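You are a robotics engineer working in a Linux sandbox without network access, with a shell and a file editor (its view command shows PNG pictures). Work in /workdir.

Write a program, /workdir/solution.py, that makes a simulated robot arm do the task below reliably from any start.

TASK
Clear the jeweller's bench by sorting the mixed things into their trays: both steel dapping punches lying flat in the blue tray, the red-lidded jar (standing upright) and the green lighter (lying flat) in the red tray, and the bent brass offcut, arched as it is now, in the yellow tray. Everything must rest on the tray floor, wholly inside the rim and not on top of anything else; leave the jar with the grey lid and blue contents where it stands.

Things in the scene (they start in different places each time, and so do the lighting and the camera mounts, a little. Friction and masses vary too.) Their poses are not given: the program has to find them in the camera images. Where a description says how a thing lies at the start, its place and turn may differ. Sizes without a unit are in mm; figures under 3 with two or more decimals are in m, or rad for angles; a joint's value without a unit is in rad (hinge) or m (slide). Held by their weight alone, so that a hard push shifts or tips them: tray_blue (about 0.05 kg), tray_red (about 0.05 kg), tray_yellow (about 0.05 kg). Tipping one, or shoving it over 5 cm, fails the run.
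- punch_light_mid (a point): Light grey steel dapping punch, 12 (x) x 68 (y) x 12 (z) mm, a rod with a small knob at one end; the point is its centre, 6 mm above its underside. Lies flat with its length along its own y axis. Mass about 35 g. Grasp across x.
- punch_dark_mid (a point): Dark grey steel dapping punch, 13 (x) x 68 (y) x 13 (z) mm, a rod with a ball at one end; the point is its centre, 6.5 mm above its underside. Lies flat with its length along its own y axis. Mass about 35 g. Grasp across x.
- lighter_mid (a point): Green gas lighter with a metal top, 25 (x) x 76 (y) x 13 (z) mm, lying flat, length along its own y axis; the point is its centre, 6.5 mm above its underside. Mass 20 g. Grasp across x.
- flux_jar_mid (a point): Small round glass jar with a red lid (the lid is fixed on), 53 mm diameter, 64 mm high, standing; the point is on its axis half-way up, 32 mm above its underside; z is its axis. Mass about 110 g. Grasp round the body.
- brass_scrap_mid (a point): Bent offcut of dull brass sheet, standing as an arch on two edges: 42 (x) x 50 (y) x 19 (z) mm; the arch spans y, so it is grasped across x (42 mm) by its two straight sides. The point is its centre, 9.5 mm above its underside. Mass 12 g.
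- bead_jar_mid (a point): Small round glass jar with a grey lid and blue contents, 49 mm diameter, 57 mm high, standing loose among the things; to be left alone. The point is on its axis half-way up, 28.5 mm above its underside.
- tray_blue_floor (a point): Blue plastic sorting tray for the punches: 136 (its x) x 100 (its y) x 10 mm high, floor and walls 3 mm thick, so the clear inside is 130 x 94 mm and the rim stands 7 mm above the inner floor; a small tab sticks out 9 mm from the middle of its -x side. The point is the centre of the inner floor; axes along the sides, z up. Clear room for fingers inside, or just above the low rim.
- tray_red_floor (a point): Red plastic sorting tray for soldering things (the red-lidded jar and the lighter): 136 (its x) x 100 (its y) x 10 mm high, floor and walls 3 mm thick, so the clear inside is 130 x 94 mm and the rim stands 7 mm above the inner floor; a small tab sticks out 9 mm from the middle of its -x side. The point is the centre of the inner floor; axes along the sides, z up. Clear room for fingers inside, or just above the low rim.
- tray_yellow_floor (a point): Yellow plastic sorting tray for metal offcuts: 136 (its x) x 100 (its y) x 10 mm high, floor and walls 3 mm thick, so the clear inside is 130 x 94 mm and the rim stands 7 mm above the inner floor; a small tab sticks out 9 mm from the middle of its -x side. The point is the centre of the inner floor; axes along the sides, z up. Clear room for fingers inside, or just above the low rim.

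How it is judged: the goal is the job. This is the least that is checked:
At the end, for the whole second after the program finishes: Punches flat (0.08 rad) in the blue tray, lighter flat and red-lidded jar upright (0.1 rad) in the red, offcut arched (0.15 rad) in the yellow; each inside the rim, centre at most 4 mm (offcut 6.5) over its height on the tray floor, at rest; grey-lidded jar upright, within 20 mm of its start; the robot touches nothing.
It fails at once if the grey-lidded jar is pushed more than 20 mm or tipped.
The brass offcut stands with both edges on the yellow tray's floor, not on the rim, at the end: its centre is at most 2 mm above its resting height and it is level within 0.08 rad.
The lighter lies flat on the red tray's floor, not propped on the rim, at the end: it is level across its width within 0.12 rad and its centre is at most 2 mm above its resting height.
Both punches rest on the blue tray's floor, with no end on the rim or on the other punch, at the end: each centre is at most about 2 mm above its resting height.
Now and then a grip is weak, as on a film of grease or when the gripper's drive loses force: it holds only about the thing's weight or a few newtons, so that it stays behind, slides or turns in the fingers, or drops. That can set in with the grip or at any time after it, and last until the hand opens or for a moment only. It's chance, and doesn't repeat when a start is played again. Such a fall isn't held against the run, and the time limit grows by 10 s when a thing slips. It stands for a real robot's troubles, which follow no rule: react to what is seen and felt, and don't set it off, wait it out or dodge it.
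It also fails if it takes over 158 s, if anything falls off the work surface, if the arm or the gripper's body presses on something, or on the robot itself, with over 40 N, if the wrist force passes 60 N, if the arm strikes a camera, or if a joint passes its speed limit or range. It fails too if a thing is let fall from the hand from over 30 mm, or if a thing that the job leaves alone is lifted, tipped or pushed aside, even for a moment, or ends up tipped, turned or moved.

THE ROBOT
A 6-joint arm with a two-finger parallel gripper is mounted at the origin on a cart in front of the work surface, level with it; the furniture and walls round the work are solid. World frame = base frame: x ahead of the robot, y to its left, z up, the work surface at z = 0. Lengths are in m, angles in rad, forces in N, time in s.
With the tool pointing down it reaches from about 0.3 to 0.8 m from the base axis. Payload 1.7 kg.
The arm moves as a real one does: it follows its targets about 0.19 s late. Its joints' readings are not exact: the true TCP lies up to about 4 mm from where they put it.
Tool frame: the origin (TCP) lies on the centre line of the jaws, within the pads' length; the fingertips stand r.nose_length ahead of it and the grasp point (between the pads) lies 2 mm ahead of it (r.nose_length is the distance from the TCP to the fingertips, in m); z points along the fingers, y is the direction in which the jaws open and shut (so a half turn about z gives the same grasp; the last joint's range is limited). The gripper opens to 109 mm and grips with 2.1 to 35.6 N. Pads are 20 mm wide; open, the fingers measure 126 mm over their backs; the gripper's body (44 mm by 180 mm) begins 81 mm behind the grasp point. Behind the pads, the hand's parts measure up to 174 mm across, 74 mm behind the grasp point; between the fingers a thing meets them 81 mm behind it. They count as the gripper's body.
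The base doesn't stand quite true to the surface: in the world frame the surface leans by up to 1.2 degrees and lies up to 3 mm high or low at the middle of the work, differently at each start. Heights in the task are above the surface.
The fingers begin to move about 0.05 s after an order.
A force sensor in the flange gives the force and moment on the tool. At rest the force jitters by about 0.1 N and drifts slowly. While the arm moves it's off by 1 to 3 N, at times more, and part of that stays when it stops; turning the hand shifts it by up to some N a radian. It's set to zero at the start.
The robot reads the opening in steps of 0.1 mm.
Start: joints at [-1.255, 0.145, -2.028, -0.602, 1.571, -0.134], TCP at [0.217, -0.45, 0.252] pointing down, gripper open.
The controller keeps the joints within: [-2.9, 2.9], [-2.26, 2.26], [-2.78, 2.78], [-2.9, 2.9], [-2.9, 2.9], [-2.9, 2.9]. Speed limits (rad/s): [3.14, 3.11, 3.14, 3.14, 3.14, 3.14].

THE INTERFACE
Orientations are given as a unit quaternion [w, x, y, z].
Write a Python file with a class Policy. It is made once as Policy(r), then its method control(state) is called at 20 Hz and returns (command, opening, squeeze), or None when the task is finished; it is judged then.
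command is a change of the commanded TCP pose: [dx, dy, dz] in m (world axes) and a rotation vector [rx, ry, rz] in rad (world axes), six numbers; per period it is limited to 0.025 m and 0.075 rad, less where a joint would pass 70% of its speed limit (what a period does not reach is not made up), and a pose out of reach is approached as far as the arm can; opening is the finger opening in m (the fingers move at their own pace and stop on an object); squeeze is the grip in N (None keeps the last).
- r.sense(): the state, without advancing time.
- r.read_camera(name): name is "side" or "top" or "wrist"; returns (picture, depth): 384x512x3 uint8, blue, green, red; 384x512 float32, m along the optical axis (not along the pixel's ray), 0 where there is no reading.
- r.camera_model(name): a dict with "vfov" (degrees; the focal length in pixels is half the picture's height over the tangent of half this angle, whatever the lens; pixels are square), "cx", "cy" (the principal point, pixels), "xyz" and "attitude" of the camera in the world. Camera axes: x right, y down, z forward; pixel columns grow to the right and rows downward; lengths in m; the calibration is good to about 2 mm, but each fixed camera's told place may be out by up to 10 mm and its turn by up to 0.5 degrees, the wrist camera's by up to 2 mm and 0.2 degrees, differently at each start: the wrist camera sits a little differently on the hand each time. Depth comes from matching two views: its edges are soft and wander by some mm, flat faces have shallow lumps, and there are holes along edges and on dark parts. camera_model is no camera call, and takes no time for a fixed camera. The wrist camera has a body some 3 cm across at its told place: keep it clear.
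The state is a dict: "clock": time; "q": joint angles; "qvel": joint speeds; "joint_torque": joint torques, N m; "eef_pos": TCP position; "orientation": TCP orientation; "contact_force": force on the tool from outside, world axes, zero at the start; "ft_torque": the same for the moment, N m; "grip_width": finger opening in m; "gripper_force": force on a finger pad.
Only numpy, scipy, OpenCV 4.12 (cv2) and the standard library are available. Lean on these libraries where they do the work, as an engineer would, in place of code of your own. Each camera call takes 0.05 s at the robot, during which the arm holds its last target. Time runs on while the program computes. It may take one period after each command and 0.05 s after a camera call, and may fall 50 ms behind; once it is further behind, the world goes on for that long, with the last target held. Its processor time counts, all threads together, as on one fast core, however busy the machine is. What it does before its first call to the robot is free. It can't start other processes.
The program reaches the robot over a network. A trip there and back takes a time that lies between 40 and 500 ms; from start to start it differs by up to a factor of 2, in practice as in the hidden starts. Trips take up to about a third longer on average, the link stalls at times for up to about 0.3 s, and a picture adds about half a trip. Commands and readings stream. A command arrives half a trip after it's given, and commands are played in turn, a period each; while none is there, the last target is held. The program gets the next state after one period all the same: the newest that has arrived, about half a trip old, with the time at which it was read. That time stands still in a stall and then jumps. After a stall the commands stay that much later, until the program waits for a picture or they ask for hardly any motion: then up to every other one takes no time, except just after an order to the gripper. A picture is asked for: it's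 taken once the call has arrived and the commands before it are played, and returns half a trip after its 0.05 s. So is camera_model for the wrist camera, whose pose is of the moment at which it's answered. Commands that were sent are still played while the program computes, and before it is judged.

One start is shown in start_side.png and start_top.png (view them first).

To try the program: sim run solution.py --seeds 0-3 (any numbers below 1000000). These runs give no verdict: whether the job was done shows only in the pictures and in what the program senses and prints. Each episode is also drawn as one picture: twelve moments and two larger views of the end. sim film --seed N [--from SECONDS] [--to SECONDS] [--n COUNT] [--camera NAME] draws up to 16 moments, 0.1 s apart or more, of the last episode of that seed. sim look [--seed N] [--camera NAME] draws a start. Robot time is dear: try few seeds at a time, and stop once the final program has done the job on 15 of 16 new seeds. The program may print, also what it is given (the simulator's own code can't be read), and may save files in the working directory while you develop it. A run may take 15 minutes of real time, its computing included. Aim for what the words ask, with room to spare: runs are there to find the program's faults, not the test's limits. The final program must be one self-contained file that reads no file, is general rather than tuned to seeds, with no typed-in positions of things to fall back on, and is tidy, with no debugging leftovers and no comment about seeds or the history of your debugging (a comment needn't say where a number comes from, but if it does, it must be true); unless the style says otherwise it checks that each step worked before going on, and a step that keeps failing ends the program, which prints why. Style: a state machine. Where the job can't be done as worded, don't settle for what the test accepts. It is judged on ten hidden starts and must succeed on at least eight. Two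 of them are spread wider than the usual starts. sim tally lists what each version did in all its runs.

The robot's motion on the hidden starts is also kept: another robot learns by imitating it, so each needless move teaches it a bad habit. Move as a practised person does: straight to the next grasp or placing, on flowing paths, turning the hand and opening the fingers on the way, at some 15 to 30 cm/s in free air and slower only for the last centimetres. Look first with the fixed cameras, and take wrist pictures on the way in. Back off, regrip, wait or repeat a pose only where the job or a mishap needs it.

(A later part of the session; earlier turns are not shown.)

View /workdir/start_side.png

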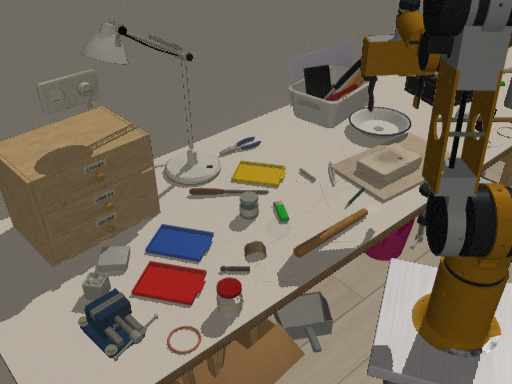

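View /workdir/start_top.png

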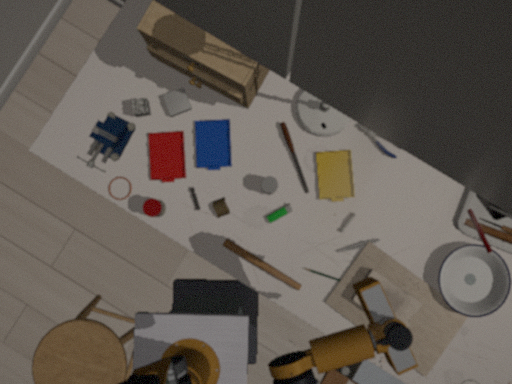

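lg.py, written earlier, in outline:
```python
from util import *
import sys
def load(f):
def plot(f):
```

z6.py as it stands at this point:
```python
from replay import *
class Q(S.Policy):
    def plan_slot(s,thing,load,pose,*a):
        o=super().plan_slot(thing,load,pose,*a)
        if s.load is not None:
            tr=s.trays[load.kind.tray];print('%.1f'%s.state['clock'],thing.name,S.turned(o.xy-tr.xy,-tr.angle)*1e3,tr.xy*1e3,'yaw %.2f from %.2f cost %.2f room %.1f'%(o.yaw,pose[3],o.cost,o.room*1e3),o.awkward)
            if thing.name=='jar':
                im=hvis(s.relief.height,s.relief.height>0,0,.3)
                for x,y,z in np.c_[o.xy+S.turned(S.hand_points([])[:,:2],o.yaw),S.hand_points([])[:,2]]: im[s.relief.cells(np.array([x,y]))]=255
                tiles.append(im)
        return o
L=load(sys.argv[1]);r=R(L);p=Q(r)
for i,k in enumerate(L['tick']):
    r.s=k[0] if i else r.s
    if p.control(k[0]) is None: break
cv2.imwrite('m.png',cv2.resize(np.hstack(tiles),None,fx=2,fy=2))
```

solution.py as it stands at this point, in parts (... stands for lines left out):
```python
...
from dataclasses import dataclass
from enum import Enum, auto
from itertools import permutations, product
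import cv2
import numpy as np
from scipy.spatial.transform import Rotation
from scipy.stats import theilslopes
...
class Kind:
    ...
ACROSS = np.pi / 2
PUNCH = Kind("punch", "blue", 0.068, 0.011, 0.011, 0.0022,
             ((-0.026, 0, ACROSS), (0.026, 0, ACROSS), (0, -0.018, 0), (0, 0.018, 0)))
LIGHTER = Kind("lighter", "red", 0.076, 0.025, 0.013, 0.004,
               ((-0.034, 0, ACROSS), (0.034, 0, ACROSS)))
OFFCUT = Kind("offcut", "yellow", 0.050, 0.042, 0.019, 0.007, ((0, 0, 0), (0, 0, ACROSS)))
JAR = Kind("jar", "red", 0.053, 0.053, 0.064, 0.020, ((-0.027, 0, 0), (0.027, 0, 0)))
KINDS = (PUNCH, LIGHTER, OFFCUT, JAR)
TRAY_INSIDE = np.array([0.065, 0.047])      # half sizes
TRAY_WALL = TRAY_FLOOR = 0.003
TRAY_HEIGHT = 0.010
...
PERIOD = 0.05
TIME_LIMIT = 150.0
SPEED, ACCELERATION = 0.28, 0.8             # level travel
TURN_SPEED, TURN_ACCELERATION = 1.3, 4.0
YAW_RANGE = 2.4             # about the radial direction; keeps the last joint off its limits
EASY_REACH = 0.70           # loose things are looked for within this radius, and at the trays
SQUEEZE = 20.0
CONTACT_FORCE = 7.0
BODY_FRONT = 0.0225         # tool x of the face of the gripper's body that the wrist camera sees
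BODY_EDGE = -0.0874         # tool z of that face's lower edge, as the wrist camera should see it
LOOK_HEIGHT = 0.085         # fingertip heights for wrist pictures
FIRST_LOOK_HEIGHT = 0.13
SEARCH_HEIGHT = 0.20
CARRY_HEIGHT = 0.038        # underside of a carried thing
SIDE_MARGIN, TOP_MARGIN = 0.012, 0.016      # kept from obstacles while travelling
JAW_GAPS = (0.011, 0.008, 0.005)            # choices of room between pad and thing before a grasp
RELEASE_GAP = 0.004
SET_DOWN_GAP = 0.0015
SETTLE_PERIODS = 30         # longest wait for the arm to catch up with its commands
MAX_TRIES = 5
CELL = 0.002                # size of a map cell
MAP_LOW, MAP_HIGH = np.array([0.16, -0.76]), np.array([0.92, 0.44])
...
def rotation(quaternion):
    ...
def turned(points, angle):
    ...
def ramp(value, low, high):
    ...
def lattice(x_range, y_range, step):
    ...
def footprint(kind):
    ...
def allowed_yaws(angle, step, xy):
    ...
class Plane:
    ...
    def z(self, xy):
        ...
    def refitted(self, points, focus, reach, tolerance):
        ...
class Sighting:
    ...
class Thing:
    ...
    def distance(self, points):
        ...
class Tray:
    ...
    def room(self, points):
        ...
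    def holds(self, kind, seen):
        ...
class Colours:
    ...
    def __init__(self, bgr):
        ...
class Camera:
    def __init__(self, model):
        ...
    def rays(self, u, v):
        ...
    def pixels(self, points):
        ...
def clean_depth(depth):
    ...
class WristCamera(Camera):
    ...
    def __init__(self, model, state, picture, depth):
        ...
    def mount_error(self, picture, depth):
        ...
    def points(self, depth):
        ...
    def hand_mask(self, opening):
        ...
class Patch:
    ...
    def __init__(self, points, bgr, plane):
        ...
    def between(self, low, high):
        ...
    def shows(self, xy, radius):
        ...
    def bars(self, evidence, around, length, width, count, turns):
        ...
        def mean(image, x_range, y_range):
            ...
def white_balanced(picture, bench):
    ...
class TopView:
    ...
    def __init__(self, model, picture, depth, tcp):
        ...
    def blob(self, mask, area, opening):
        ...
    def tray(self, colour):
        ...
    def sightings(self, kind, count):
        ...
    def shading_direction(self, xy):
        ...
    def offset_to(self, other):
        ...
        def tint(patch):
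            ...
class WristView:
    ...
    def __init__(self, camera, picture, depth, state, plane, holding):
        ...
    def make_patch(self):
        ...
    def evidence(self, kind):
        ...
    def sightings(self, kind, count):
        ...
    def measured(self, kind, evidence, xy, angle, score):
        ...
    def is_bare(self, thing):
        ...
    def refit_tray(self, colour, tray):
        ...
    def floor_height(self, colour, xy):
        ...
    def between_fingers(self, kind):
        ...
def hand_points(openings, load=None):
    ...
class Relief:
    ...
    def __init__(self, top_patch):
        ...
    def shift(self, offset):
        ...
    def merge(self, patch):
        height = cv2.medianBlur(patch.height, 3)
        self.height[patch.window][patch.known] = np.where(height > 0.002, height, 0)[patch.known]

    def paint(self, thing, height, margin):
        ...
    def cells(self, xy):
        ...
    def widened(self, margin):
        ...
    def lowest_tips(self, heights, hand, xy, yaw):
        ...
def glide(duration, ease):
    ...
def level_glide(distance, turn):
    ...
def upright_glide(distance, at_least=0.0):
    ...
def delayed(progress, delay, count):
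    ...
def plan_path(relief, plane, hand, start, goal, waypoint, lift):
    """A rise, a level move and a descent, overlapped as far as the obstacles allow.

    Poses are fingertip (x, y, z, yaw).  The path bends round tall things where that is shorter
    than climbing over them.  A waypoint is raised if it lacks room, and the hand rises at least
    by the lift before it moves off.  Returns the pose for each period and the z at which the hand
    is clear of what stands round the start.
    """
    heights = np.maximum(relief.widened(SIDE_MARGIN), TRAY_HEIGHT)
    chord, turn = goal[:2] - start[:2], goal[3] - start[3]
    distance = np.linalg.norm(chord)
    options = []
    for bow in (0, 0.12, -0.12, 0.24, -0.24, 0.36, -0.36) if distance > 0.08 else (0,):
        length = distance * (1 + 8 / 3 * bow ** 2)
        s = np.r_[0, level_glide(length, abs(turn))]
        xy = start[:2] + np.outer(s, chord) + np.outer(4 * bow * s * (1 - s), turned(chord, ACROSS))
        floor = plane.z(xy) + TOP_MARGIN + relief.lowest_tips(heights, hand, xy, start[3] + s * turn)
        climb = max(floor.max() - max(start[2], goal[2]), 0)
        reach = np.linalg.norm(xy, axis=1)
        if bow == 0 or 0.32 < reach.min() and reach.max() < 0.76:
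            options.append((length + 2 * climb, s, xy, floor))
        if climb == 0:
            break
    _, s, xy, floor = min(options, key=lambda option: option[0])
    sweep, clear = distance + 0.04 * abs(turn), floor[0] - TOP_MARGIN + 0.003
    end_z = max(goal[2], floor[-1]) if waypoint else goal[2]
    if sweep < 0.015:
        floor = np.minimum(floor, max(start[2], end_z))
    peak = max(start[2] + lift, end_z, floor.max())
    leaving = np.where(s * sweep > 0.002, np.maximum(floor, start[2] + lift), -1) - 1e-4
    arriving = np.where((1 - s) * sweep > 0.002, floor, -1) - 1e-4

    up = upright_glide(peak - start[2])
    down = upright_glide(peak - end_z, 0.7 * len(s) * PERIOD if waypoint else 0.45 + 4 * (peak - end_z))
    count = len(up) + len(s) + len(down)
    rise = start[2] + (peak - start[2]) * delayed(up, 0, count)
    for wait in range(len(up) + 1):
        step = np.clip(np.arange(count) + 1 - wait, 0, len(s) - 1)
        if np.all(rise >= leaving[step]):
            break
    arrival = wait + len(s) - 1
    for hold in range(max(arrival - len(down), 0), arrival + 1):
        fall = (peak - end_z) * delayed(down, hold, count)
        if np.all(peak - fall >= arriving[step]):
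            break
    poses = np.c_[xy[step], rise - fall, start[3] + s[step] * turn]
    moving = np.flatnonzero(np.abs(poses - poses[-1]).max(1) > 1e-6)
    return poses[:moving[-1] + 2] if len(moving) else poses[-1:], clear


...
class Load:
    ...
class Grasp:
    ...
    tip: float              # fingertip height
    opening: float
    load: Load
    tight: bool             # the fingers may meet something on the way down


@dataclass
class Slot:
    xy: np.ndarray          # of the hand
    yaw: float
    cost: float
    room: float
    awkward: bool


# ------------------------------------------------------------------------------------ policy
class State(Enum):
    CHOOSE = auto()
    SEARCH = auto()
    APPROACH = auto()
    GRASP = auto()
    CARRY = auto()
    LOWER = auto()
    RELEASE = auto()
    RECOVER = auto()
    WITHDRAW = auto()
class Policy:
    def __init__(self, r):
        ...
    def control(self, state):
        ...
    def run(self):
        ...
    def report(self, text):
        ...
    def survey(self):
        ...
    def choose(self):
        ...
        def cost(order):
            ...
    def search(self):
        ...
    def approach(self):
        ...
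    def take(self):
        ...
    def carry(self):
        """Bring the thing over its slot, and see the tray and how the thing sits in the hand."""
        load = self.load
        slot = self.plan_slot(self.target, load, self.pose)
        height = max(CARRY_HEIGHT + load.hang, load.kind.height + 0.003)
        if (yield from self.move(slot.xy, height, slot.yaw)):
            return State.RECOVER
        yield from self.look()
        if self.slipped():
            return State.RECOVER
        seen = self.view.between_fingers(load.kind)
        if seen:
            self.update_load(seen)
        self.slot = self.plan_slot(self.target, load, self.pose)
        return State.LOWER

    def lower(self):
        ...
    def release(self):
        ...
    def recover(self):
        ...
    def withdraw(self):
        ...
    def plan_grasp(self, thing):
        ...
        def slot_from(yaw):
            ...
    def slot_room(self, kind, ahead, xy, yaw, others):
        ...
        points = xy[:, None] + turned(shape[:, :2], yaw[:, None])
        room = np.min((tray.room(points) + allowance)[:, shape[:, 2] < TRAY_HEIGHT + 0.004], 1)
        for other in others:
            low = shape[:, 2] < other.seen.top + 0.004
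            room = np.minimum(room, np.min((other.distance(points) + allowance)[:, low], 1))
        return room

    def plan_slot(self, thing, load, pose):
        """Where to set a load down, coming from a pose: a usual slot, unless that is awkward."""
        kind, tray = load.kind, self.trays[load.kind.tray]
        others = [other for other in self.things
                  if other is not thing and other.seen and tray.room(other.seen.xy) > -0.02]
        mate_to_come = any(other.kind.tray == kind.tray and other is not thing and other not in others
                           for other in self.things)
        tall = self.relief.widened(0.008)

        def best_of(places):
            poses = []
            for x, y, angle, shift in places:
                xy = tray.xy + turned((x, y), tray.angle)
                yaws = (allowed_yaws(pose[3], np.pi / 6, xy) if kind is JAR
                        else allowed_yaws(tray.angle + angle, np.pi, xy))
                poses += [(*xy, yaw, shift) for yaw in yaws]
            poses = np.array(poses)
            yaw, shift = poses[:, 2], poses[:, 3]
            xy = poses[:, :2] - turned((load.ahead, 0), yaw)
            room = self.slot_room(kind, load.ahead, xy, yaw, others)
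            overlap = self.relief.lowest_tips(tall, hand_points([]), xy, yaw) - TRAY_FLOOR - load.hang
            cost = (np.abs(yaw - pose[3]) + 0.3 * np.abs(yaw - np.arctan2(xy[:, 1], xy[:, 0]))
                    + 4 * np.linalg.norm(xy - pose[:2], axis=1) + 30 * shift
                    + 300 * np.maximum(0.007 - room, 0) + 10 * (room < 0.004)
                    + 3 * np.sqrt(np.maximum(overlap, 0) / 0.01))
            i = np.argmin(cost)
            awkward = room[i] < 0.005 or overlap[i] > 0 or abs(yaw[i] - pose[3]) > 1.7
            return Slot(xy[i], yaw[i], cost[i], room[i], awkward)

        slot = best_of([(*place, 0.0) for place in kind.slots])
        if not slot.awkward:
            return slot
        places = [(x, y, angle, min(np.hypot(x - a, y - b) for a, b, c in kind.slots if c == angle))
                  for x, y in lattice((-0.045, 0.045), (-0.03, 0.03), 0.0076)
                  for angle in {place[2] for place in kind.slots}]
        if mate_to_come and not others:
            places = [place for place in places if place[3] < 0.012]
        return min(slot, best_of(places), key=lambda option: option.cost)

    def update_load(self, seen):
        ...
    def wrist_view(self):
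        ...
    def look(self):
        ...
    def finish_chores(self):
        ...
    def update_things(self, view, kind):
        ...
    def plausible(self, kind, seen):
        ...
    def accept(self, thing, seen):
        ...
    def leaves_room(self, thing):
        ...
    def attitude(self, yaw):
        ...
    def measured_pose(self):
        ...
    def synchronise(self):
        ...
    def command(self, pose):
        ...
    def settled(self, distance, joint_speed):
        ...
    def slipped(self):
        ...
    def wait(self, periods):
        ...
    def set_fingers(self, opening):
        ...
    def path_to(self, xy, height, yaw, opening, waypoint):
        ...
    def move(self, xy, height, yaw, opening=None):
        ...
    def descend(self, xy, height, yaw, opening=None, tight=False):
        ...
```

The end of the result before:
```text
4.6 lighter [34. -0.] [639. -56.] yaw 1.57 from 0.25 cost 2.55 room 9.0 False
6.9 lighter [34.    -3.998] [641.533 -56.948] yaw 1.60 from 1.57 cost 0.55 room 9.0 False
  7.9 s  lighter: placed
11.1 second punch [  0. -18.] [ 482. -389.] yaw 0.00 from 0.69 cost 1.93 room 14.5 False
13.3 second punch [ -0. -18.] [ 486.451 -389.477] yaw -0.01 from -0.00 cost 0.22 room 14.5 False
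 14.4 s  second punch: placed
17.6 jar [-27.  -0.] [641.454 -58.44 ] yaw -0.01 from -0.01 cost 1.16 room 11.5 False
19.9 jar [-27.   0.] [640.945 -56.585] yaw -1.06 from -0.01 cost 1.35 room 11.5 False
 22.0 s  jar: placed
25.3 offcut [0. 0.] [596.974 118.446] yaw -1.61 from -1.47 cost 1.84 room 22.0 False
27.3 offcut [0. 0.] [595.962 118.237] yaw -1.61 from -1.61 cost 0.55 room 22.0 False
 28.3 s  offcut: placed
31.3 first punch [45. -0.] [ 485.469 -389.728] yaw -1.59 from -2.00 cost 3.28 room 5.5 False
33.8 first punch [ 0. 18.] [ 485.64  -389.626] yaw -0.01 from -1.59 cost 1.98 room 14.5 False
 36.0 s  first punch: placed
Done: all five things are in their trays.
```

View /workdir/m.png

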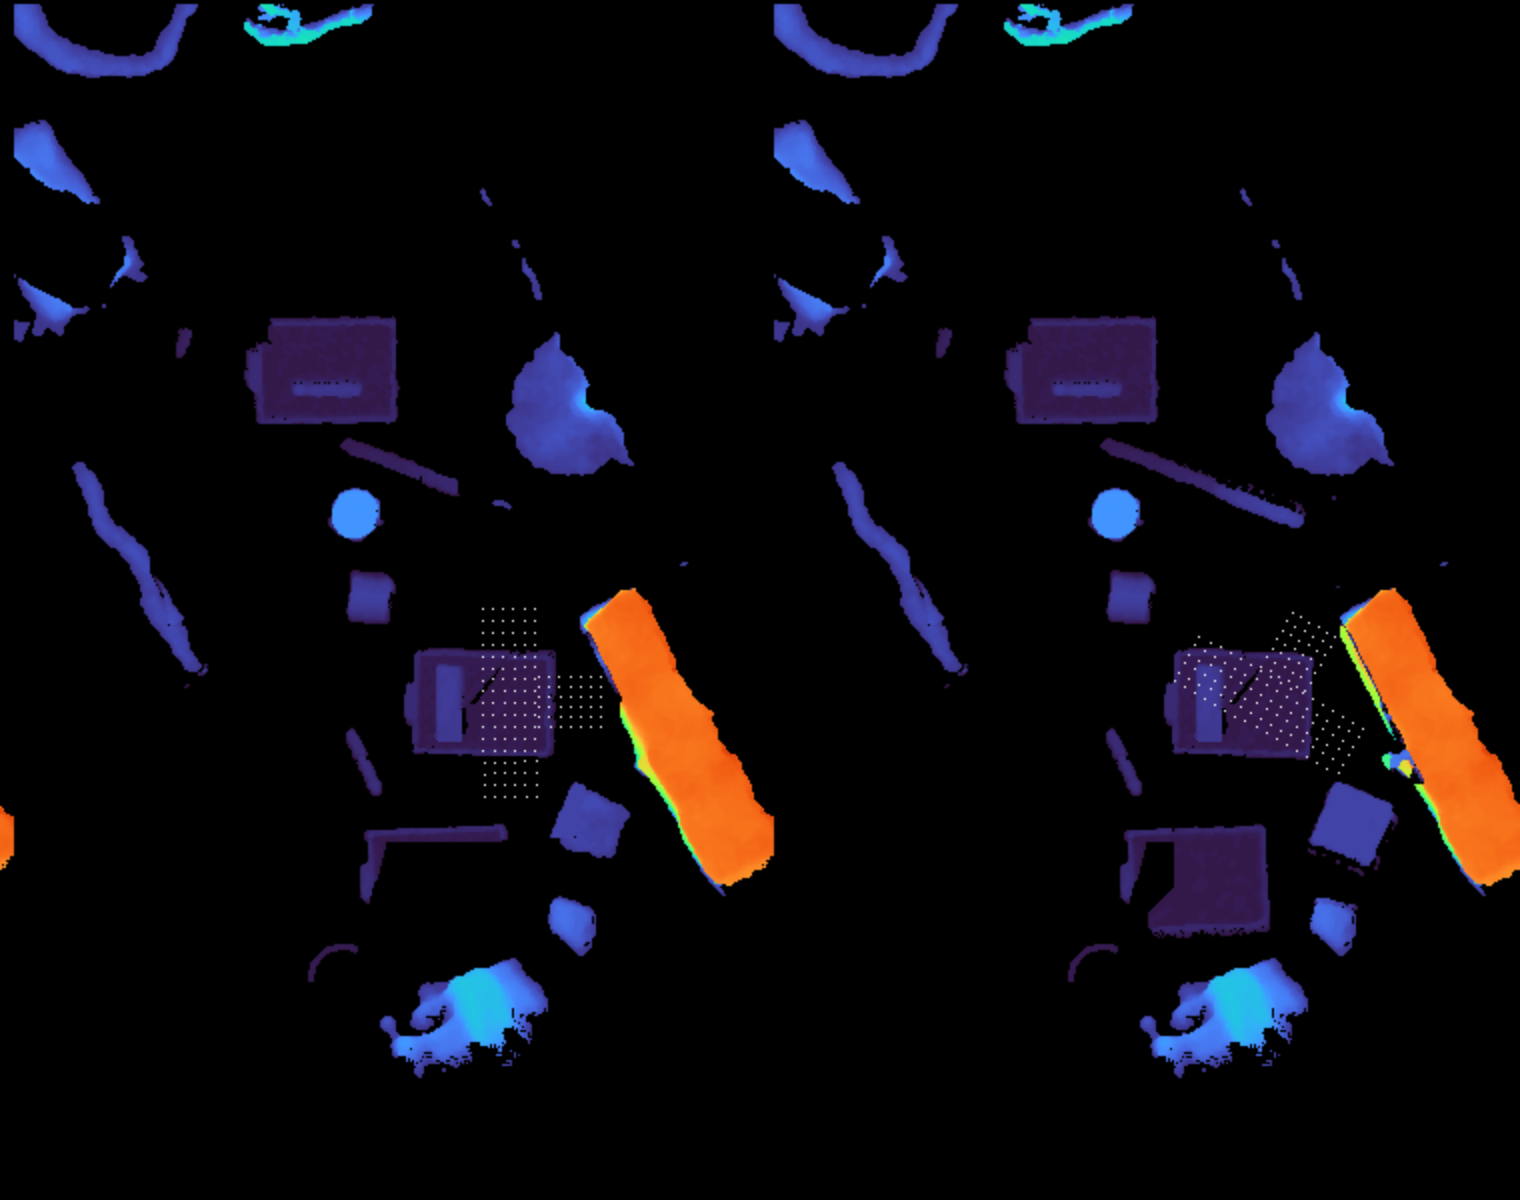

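```bash
cd /workdir; cat > ed8.py <<'E'
s=open('solution.py').read()
def rep(a,b):
    global s
    assert a in s,a
    s=s.replace(a,b)
rep('''        height = cv2.medianBlur(patch.height, 3)
        self.height[patch.window][patch.known] = np.where(height > 0.002, height, 0)[patch.known]
''','''        """Take over a wrist patch, except that furniture, which it sees only in part, stays."""
        old, new = self.height[patch.window], cv2.medianBlur(patch.height, 3)
        replace = patch.known & ((old < 0.1) | (new > old))
        old[replace] = np.where(new > 0.002, new, 0)[replace]
''')
rep("0.32 < reach.min() and reach.max() < 0.76","0.32 < reach.min() and reach.max() < EASY_REACH")
rep('''    def plan_slot(self, thing, load, pose):
        """Where to set a load down, coming from a pose: a usual slot, unless that is awkward."""''',
'''    def plan_slot(self, thing, load, pose, chosen=None):
        """Where to set a load down: the chosen slot or else a usual one, unless that is awkward."""''')
rep("tall = self.relief.widened(0.008)","tall = self.relief.widened(SIDE_MARGIN / 2 if chosen else SIDE_MARGIN + CELL)")
rep('''            for x, y, angle, shift in places:''','''            for n, (x, y, angle, shift) in enumerate(places):''')
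rep("poses += [(*xy, yaw, shift) for yaw in yaws]","poses += [(*xy, yaw, shift, n) for yaw in yaws]")
rep("+ 300 * np.maximum(0.007 - room, 0) + 10 * (room < 0.004)","+ 400 * np.maximum(0.008 - room, 0) + 10 * (room < 0.004)")
rep("awkward = room[i] < 0.005 or","awkward = room[i] < 0.004 or")
rep('''            return Slot(xy[i], yaw[i], cost[i], room[i], awkward)

        slot = best_of([(*place, 0.0) for place in kind.slots])
''','''            return Slot(places[int(poses[i, 4])], xy[i], yaw[i], cost[i], room[i], awkward)

        slot = best_of([chosen.place] if chosen else [(*place, 0.0) for place in kind.slots])
''')
rep('''class Slot:
''','''class Slot:
    place: tuple            # in the tray: x, y, direction, distance from the nearest usual slot
''')
rep("self.slot = self.plan_slot(self.target, load, self.pose)","self.slot = self.plan_slot(self.target, load, self.pose, slot)")
rep("allowed_yaws(pose[3], np.pi / 6, xy)","allowed_yaws(pose[3], np.pi / 8, xy)")
open('solution.py','w').write(s)
E
python3 ed8.py; cat > drop.py <<'E'

CARRY_HEIGHT=0.024
TOP_MARGIN=0.012
_P1=Policy
class Policy(_P1):
    def control(s,st):
        o=super().control(st)
        if not hasattr(s,'dropped'): s.dropped={};s.pulse=0;s.rng=np.random.default_rng(int(st['joint_torque'][0]*1e6)%9999)
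        if o is None: return o
        t=s.target
        if s.load is not None and t.kind is not JAR and s.log['st'][0]=='carry':
            d=s.dropped.setdefault(t.name,s.rng.uniform(-.06,.0))
            if d is not None and s.trays[t.kind.tray].room(st['eef_pos'][:2])>d and s.measured_pose()[2]-s.plane.z(s.pose)-s.load.hang<.028:
                s.dropped[t.name]=None;s.pulse=4;print('   DROP',t.name,st['clock'])
        if s.pulse and s.load is not None: s.pulse-=1;return o[0],s.load.width+.006,o[2]
        return o
E
cat solution.py tail.py drop.py > devdrop.py; rm runs/*; sim run devdrop.py --seeds 12-14 | grep -v '  \. w'
```

```text
seed 12: ran (37.33 s, 0.18 s of it while the program computed)
  peaks (forces smoothed over 0.04 s; joint_speed as a share of its limit): {'wrist_N': 7.59, 'joint_speed': 0.51}
  printed:
    runs/r18611638.pkl
       DROP first punch 5.3
      6.0 s  first punch: slipped out of the fingers
     13.4 s  offcut: placed top 0.3 pitch 0.000 room 20.7
       DROP lighter 18.9667
     19.6 s  lighter: slipped out of the fingers
     27.6 s  jar: placed top -0.0 pitch 0.001 room 11.5
       DROP second punch 33.6083
     34.3 s  second punch: slipped out of the fingers
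    Done: all five things are in their trays.
seed 13: stopped at 40.81 s: the arm or the gripper's body pressed on something with over 40 N (gripper body/arm wrist3 on drawer_chest_c14) (40.81 s, 0.24 s of it while the program computed)
  peaks (forces smoothed over 0.04 s; joint_speed as a share of its limit): {'wrist_N': 38.8, 'joint_speed': 0.42}
  printed:
    runs/r18611265.pkl
       DROP first punch 5.1417
      5.8 s  first punch: slipped out of the fingers
     10.4 s  first punch: placed top 0.5 pitch 0.014 room 11.4
     16.8 s  jar: placed top -0.0 pitch -0.003 room 12.2
       DROP second punch 21.8167
     22.6 s  second punch: slipped out of the fingers
       DROP offcut 28.35
     29.3 s  offcut: slipped out of the fingers
     33.9 s  offcut: placed top 0.3 pitch 0.000 room 21.4
seed 14: ran (57.24 s, 0.28 s of it while the program computed)
  peaks (forces smoothed over 0.04 s; joint_speed as a share of its limit): {'wrist_N': 49.81, 'joint_speed': 0.46}
  printed:
    runs/r18611245.pkl
       DROP first punch 5.2833
      6.1 s  first punch: slipped out of the fingers
     12.5 s  first punch: placed top 0.6 pitch 0.015 room 23.3
       DROP lighter 17.45
     18.4 s  lighter: slipped out of the fingers
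       DROP offcut 24.5583
     25.2 s  offcut: slipped out of the fingers
       DROP second punch 31.4083
     32.4 s  second punch: slipped out of the fingers
     40.4 s  jar: placed top 0.4 pitch -0.002 room 12.3
     40.4 s  second punch: searching
     48.7 s  second punch: the fingers met something on the way down
     51.9 s  second punch: the fingers met something on the way down
     55.0 s  second punch: the fingers met something on the way down
    Stopped: gave up on the second punch (the fingers met something on the way down).
seed 12 drawn, picture: /workdir/pics/film_41_12.png
seed 13 drawn, picture: /workdir/pics/film_41_13.png
seed 14 drawn, picture: /workdir/pics/film_41_14.png
3 run
```

```bash
cd /workdir; export OMP_NUM_THREADS=1 OPENBLAS_NUM_THREADS=1; sed -i "s/^L=load(sys.argv\[1\]);r=R/S.CARRY_HEIGHT=.024;S.TOP_MARGIN=.012\nL=load(sys.argv[1]);r=R/; s/thing.name=='jar'/thing.name in('jar','lighter')/" z6.py; python3 z6.py runs/r18611265.pkl; cp m.png m2.png; python3 lg.py runs/r18611265.pkl; cp m.png m3.png; python3 replay.py runs/r18611245.pkl 60 m1.png | tail -32
```

View /workdir/pics/film_41_13.png

View /workdir/m2.png

View /workdir/pics/film_41_14.png

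```text
4.1 first punch [26. -0.] [ 474.029 -395.457] yaw -1.63 from -1.17 cost 1.47 room 13.0 False
  5.8 s  first punch: slipped out of the fingers
8.4 first punch [26.  6.] [ 473.383 -394.832] yaw -1.63 from -1.50 cost 0.52 room 13.0 False
9.5 first punch [26.  6.] [ 473.084 -395.057] yaw -1.63 from -1.63 cost 0.27 room 13.0 False
 10.4 s  first punch: placed
13.4 jar [27.  0.] [ 619.488 -115.908] yaw -1.63 from -1.63 cost 1.51 room 11.6 False
15.7 jar [27. -0.] [ 618.69  -115.704] yaw -1.63 from -1.63 cost 0.44 room 11.6 False
 16.8 s  jar: placed
19.9 second punch [-26.  -0.] [ 473.301 -395.071] yaw -1.63 from -1.35 cost 2.01 room 13.0 False
 22.6 s  second punch: slipped out of the fingers
27.1 offcut [0. 0.] [602.791  43.342] yaw -1.49 from -1.46 cost 1.46 room 22.0 False
 29.3 s  offcut: slipped out of the fingers
31.7 offcut [-0.  5.] [602.275  42.623] yaw -1.50 from -1.40 cost 0.77 room 22.0 False
32.9 offcut [-0.  2.] [602.45   43.253] yaw -1.50 from -1.50 cost 0.48 room 22.0 False
 33.9 s  offcut: placed
38.1 lighter [-34.   0.] [ 618.983 -114.638] yaw 1.45 from 0.75 cost 13.61 room 7.6 True
40.2 lighter [-34.   0.] [ 619.019 -114.103] yaw 1.45 from 1.45 cost 11.65 room 7.5 True
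cpu [(0.0, 0.47), (2.2, 0.13), (5.6, 0.14), (6.7, 0.16), (9.3, 0.09), (10.3, 0.06), (11.8, 0.08), (15.5, 0.09), (16.6, 0.08), (18.2, 0.11), (22.3, 0.1), (23.6, 0.15), (25.6, 0.09), (29.0, 0.14), (30.1, 0.13), (32.8, 0.12), (33.7, 0.08), (36.5, 0.15), (40.0, 0.14)]
2.5 offcut [([422.0, -336.0], 0.91, np.float64(18.9)), ([343.0, -116.0], 0.41, np.float64(26.0))] -> [('off', [422.0, -336.0], '10')]
  6.1 s  first punch: slipped out of the fingers
7.2 punch [([589.0, -92.0], 0.94, np.float64(18.0)), ([667.0, -252.0], 0.51, np.float64(19.1)), ([734.0, 57.0], 0.51, np.float64(20.7))] -> [('fir', [589.0, -92.0], '10'), ('sec', [482.0, 110.0], '00')]
 15.0 s  first punch: the fingers closed to 35 mm
11.4 lighter [] -> [('lig', [501.0, -198.0], '10')]
 11.4 s  lighter: not where it was expected
18.7 punch [] -> [('fir', [589.0, -92.0], '10'), ('sec', [482.0, 110.0], '00')]
12.5 punch [([630.0, -72.0], 0.86, np.float64(14.7))] -> [('fir', [589.0, -92.0], '10'), ('sec', [630.0, -72.0], '11')]
 12.5 s  first punch: not where it was expected
21.3 jar [] -> [('jar', [457.0, -19.0], '00')]
14.5 jar [] -> [('jar', [457.0, -19.0], '00')]
 14.5 s  jar: not where it was expected
24.0 lighter [([500.0, -199.0], 0.95, np.float64(13.4))] -> [('lig', [500.0, -199.0], '10')]
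24.1 offcut [([419.0, -337.0], 0.92, np.float64(19.2)), ([301.0, -190.0], 0.47, np.float64(24.2))] -> [('off', [419.0, -337.0], '10')]
18.4 offcut [] -> [('off', [419.0, -337.0], '10')]
19.4 offcut [] -> [('off', [419.0, -337.0], '10')]
 19.4 s  offcut: not where it was expected
29.6 lighter [([472.0, -498.0], 0.99, np.float64(16.5))] -> [('lig', [472.0, -498.0], '11')]
21.0 lighter [([470.0, -486.0], 0.66, np.float64(16.3))] -> [('lig', [472.0, -498.0], '11')]
 21.0 s  first punch: searching
32.6 punch [([421.0, -337.0], 0.42, np.float64(16.8)), ([469.0, -469.0], 0.41, np.float64(14.9))] -> [('fir', None, '00'), ('sec', [630.0, -72.0], '11')]
32.7 offcut [([421.0, -338.0], 0.94, np.float64(19.2)), ([272.0, -240.0], 0.44, np.float64(22.9)), ([258.0, -263.0], 0.36, np.float64(22.1))] -> [('off', [421.0, -338.0], '10')]
25.2 punch [([480.0, 110.0], 0.94, np.float64(10.4)), ([738.0, 58.0], 0.48, np.float64(20.6)), ([729.0, 52.0], 0.4, np.float64(20.6))] -> [('fir', [480.0, 110.0], '10'), ('sec', [630.0, -72.0], '11')]
27.0 punch [([480.0, 110.0], 0.99, np.float64(10.3)), ([731.0, 53.0], 0.37, np.float64(20.6)), ([764.0, 67.0], 0.36, np.float64(20.6))] -> [('fir', [480.0, 110.0], '10'), ('sec', [630.0, -72.0], '11')]
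28.4 punch [([480.0, 110.0], 1.0, np.float64(10.4))] -> [('fir', [480.0, 110.0], '10'), ('sec', [630.0, -72.0], '11')]
 48.7 s  first punch: the fingers closed to 33 mm
32.4 offcut [([594.0, 100.0], 0.85, np.float64(22.1))] -> [('off', [594.0, 100.0], '11')]
 32.4 s  jar: searching
52.7 jar [] -> [('jar', None, '00')]
33.5 jar [] -> [('jar', None, '00')]
55.3 punch [([630.0, -72.0], 0.88, np.float64(14.5)), ([600.0, 8.0], 0.42, np.float64(10.4)), ([757.0, 66.0], 0.35, np.float64(20.7))] -> [('fir', [480.0, 110.0], '10'), ('sec', [630.0, -72.0], '11')]
55.4 offcut [([592.0, 101.0], 0.92, np.float64(22.2))] -> [('off', [592.0, 101.0], '11')]
```

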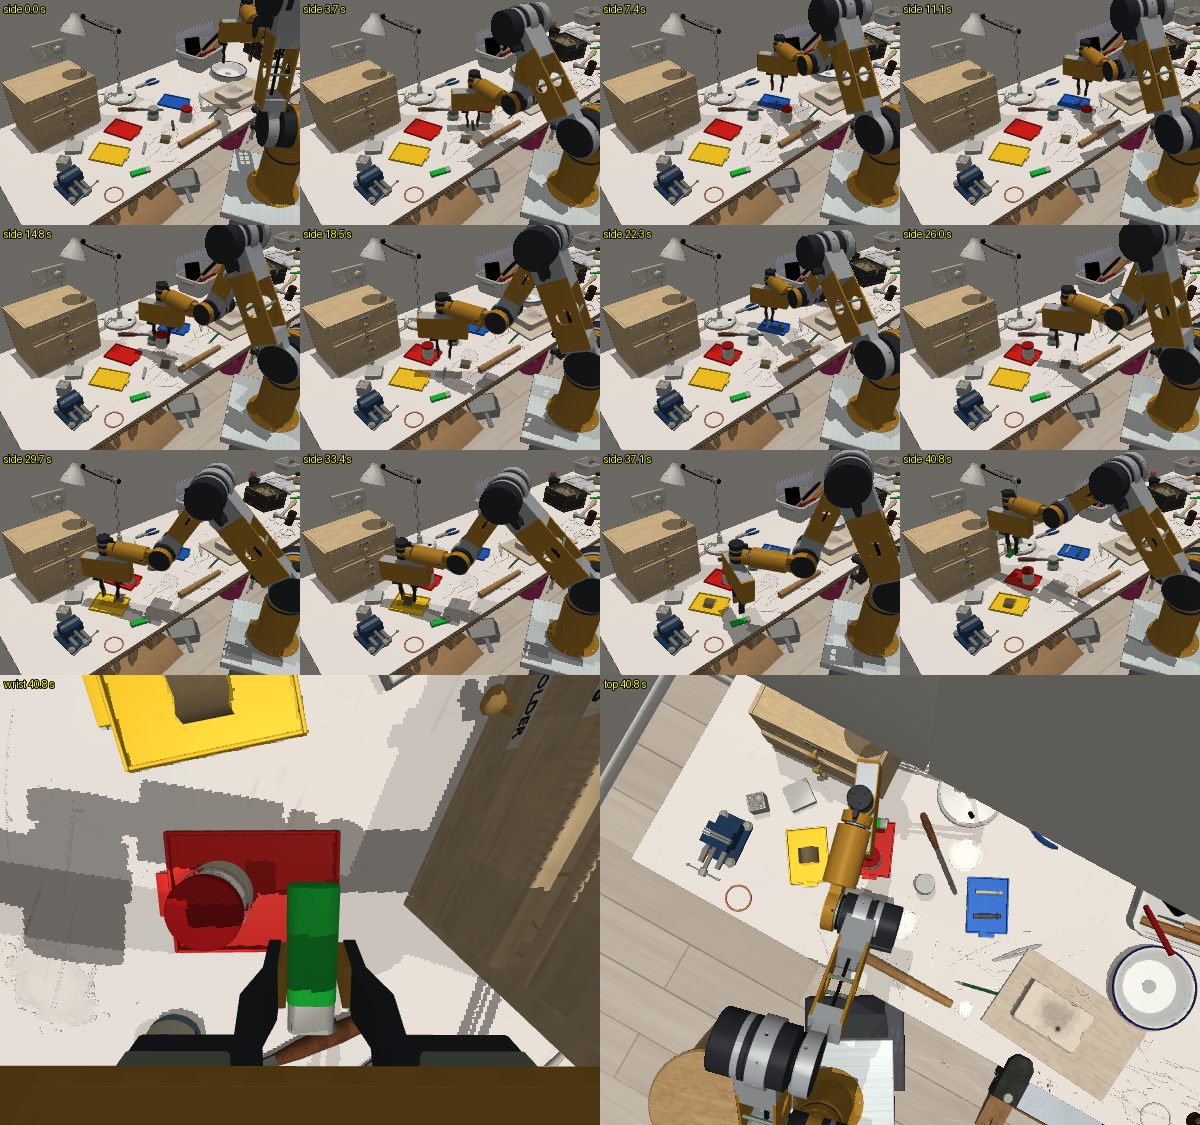

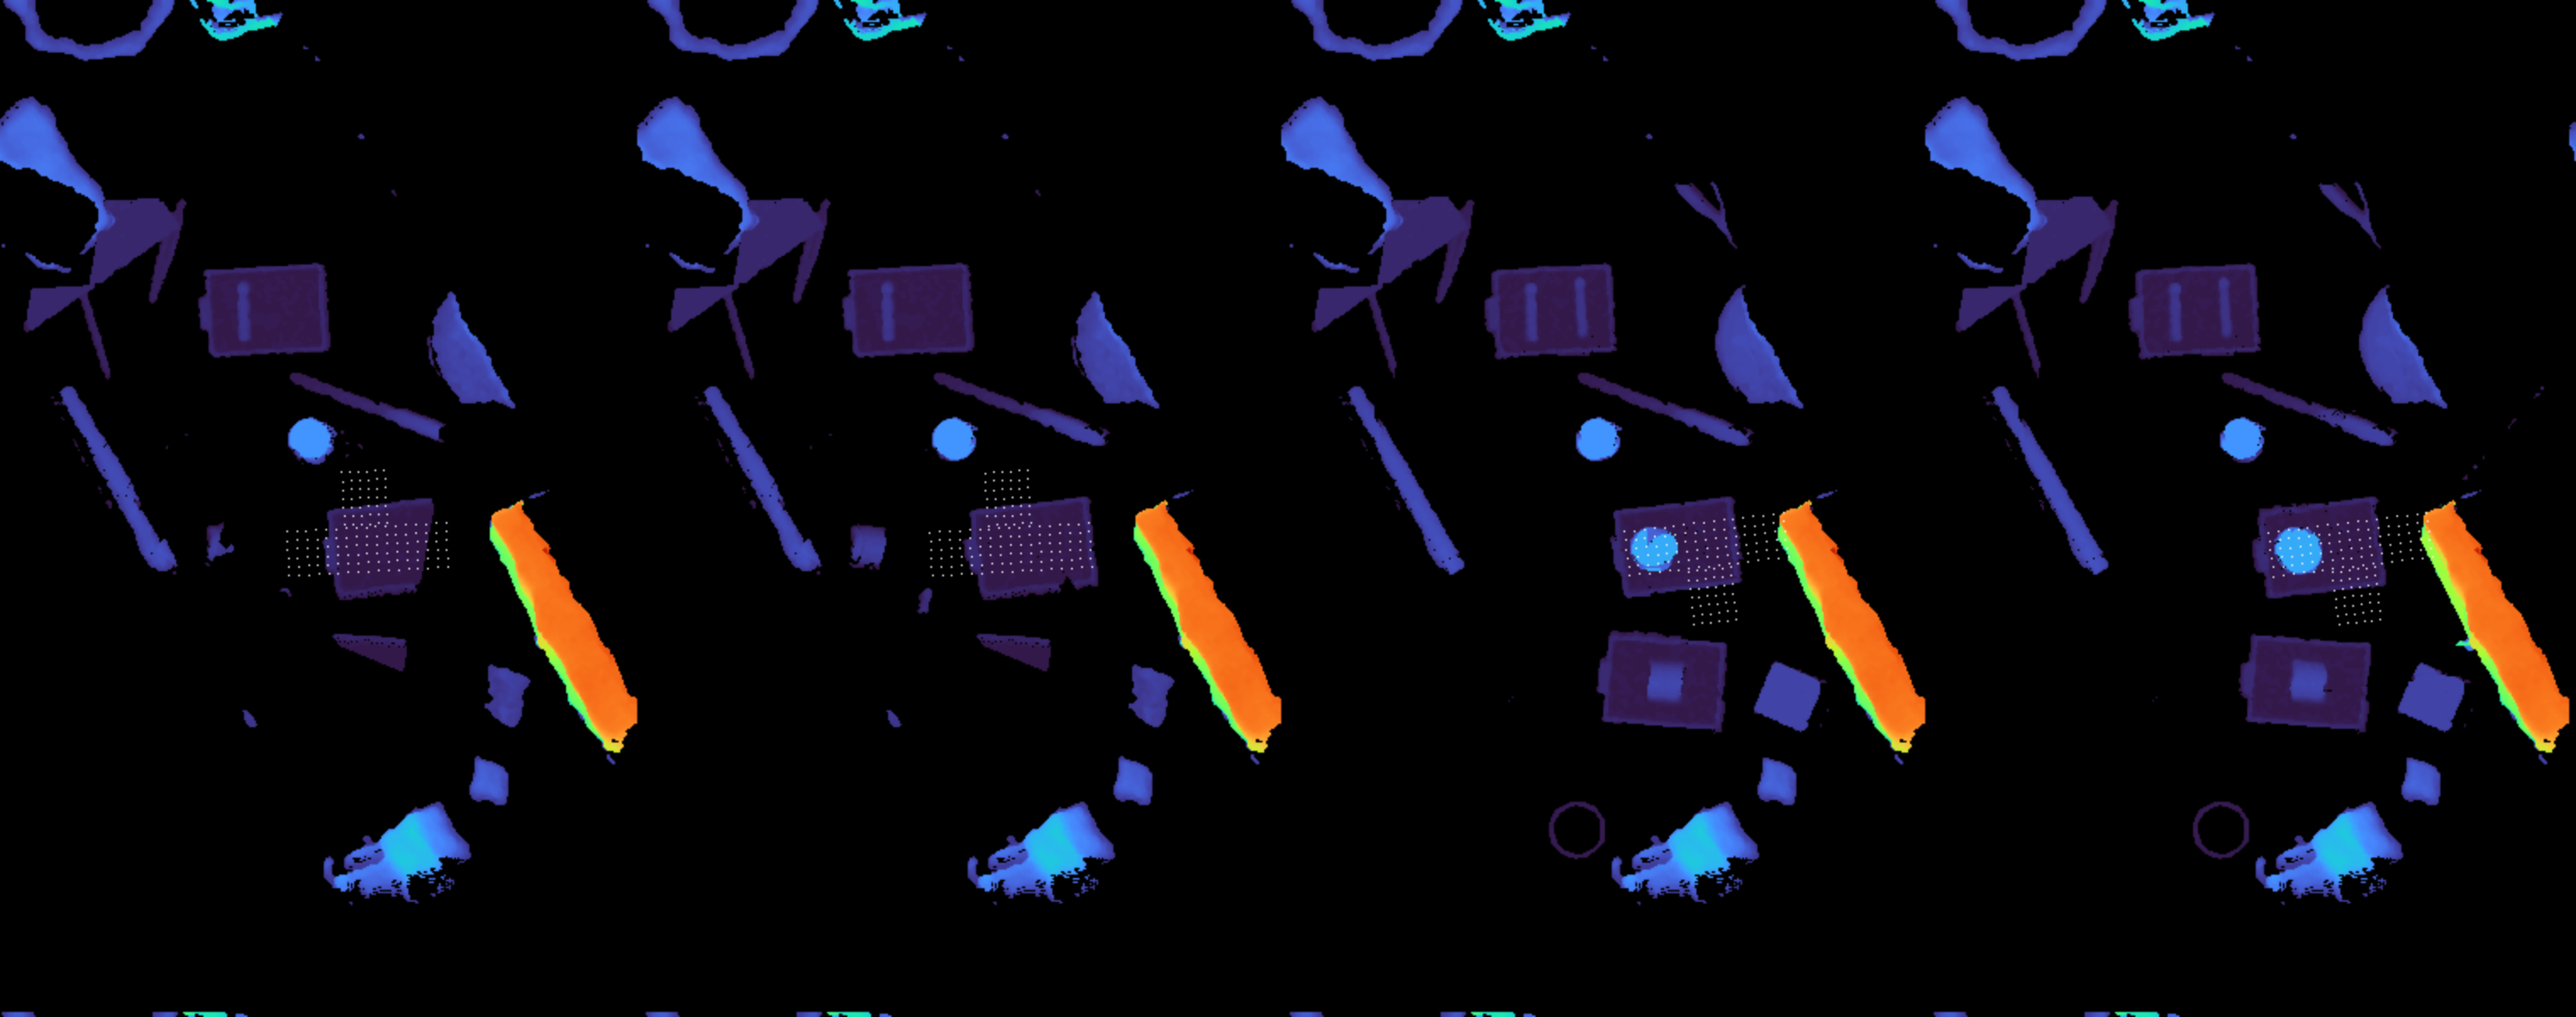

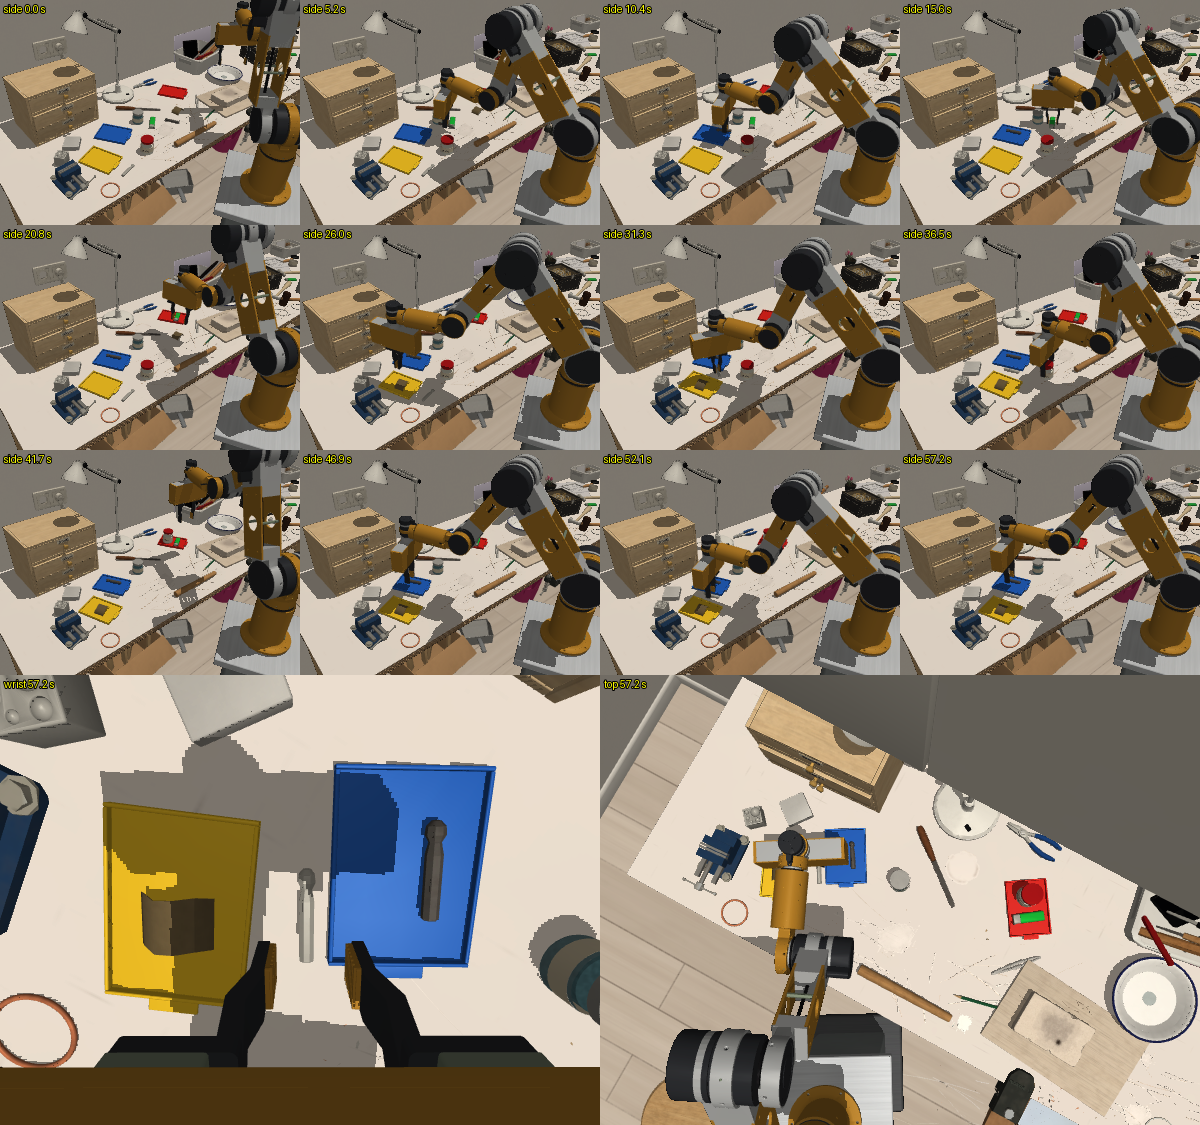

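```bash
cd /workdir; export OMP_NUM_THREADS=1 OPENBLAS_NUM_THREADS=1; sed "s/^tiles=\[\]/tiles=[];S.CARRY_HEIGHT=.024;S.TOP_MARGIN=.012/" replay.py > replayd.py; python3 replayd.py runs/r18611245.pkl 47 m1.png | grep -A12 '32.4 s'; python3 - <<'E'
from lg import *
L=load('runs/r18611245.pkl')
t=[p[1][0] for p in L['pic'] if p[4] and p[4][0]=='approach' and (6<p[3]['clock']<8 or 18<p[3]['clock']<20 or 25<p[3]['clock']<27 or 32<p[3]['clock']<34.5)]
cv2.imwrite('m.png',np.hstack(t))
E
```

View /workdir/m.png

```text
 32.4 s  second punch: slipped out of the fingers
32.5 offcut [([594.0, 100.0], 0.85, np.float64(22.1))] -> [('off', [594.0, 100.0], '11')]
33.5 punch [([630.0, -72.0], 0.88, np.float64(14.5)), ([600.0, 8.0], 0.42, np.float64(10.4)), ([757.0, 66.0], 0.35, np.float64(20.7))] -> [('fir', [630.0, -72.0], '11'), ('sec', None, '00')]
33.6 offcut [([592.0, 101.0], 0.92, np.float64(22.2))] -> [('off', [592.0, 101.0], '11')]
33.6 jar [] -> [('jar', [457.0, -19.0], '00')]
34.9 jar [([456.0, -19.0], 0.91, np.float64(64.6))] -> [('jar', [456.0, -19.0], '10')]
35.1 offcut [([597.0, 100.0], 0.97, np.float64(22.2))] -> [('off', [597.0, 100.0], '11')]
 40.4 s  jar: placed
 40.4 s  second punch: searching
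42.3 punch [([609.0, -276.0], 0.5, np.float64(10.2)), ([254.0, -271.0], 0.47, np.float64(20.7)), ([470.0, -469.0], 0.4, np.float64(14.8))] -> [('fir', [630.0, -72.0], '11'), ('sec', None, '00')]
43.2 punch [([599.0, -280.0], 0.45, np.float64(8.7)), ([261.0, -448.0], 0.37, np.float64(8.9)), ([469.0, -469.0], 0.37, np.float64(15.2))] -> [('fir', [630.0, -72.0], '11'), ('sec', None, '00')]
43.4 lighter [([473.0, -498.0], 0.96, np.float64(16.3))] -> [('lig', [473.0, -498.0], '11')]
45.5 punch [([602.0, 10.0], 0.95, np.float64(10.1)), ([632.0, -72.0], 0.76, np.float64(14.2)), ([618.0, -273.0], 0.4, np.float64(12.0))] -> [('fir', [632.0, -72.0], '11'), ('sec', [602.0, 10.0], '10')]
```

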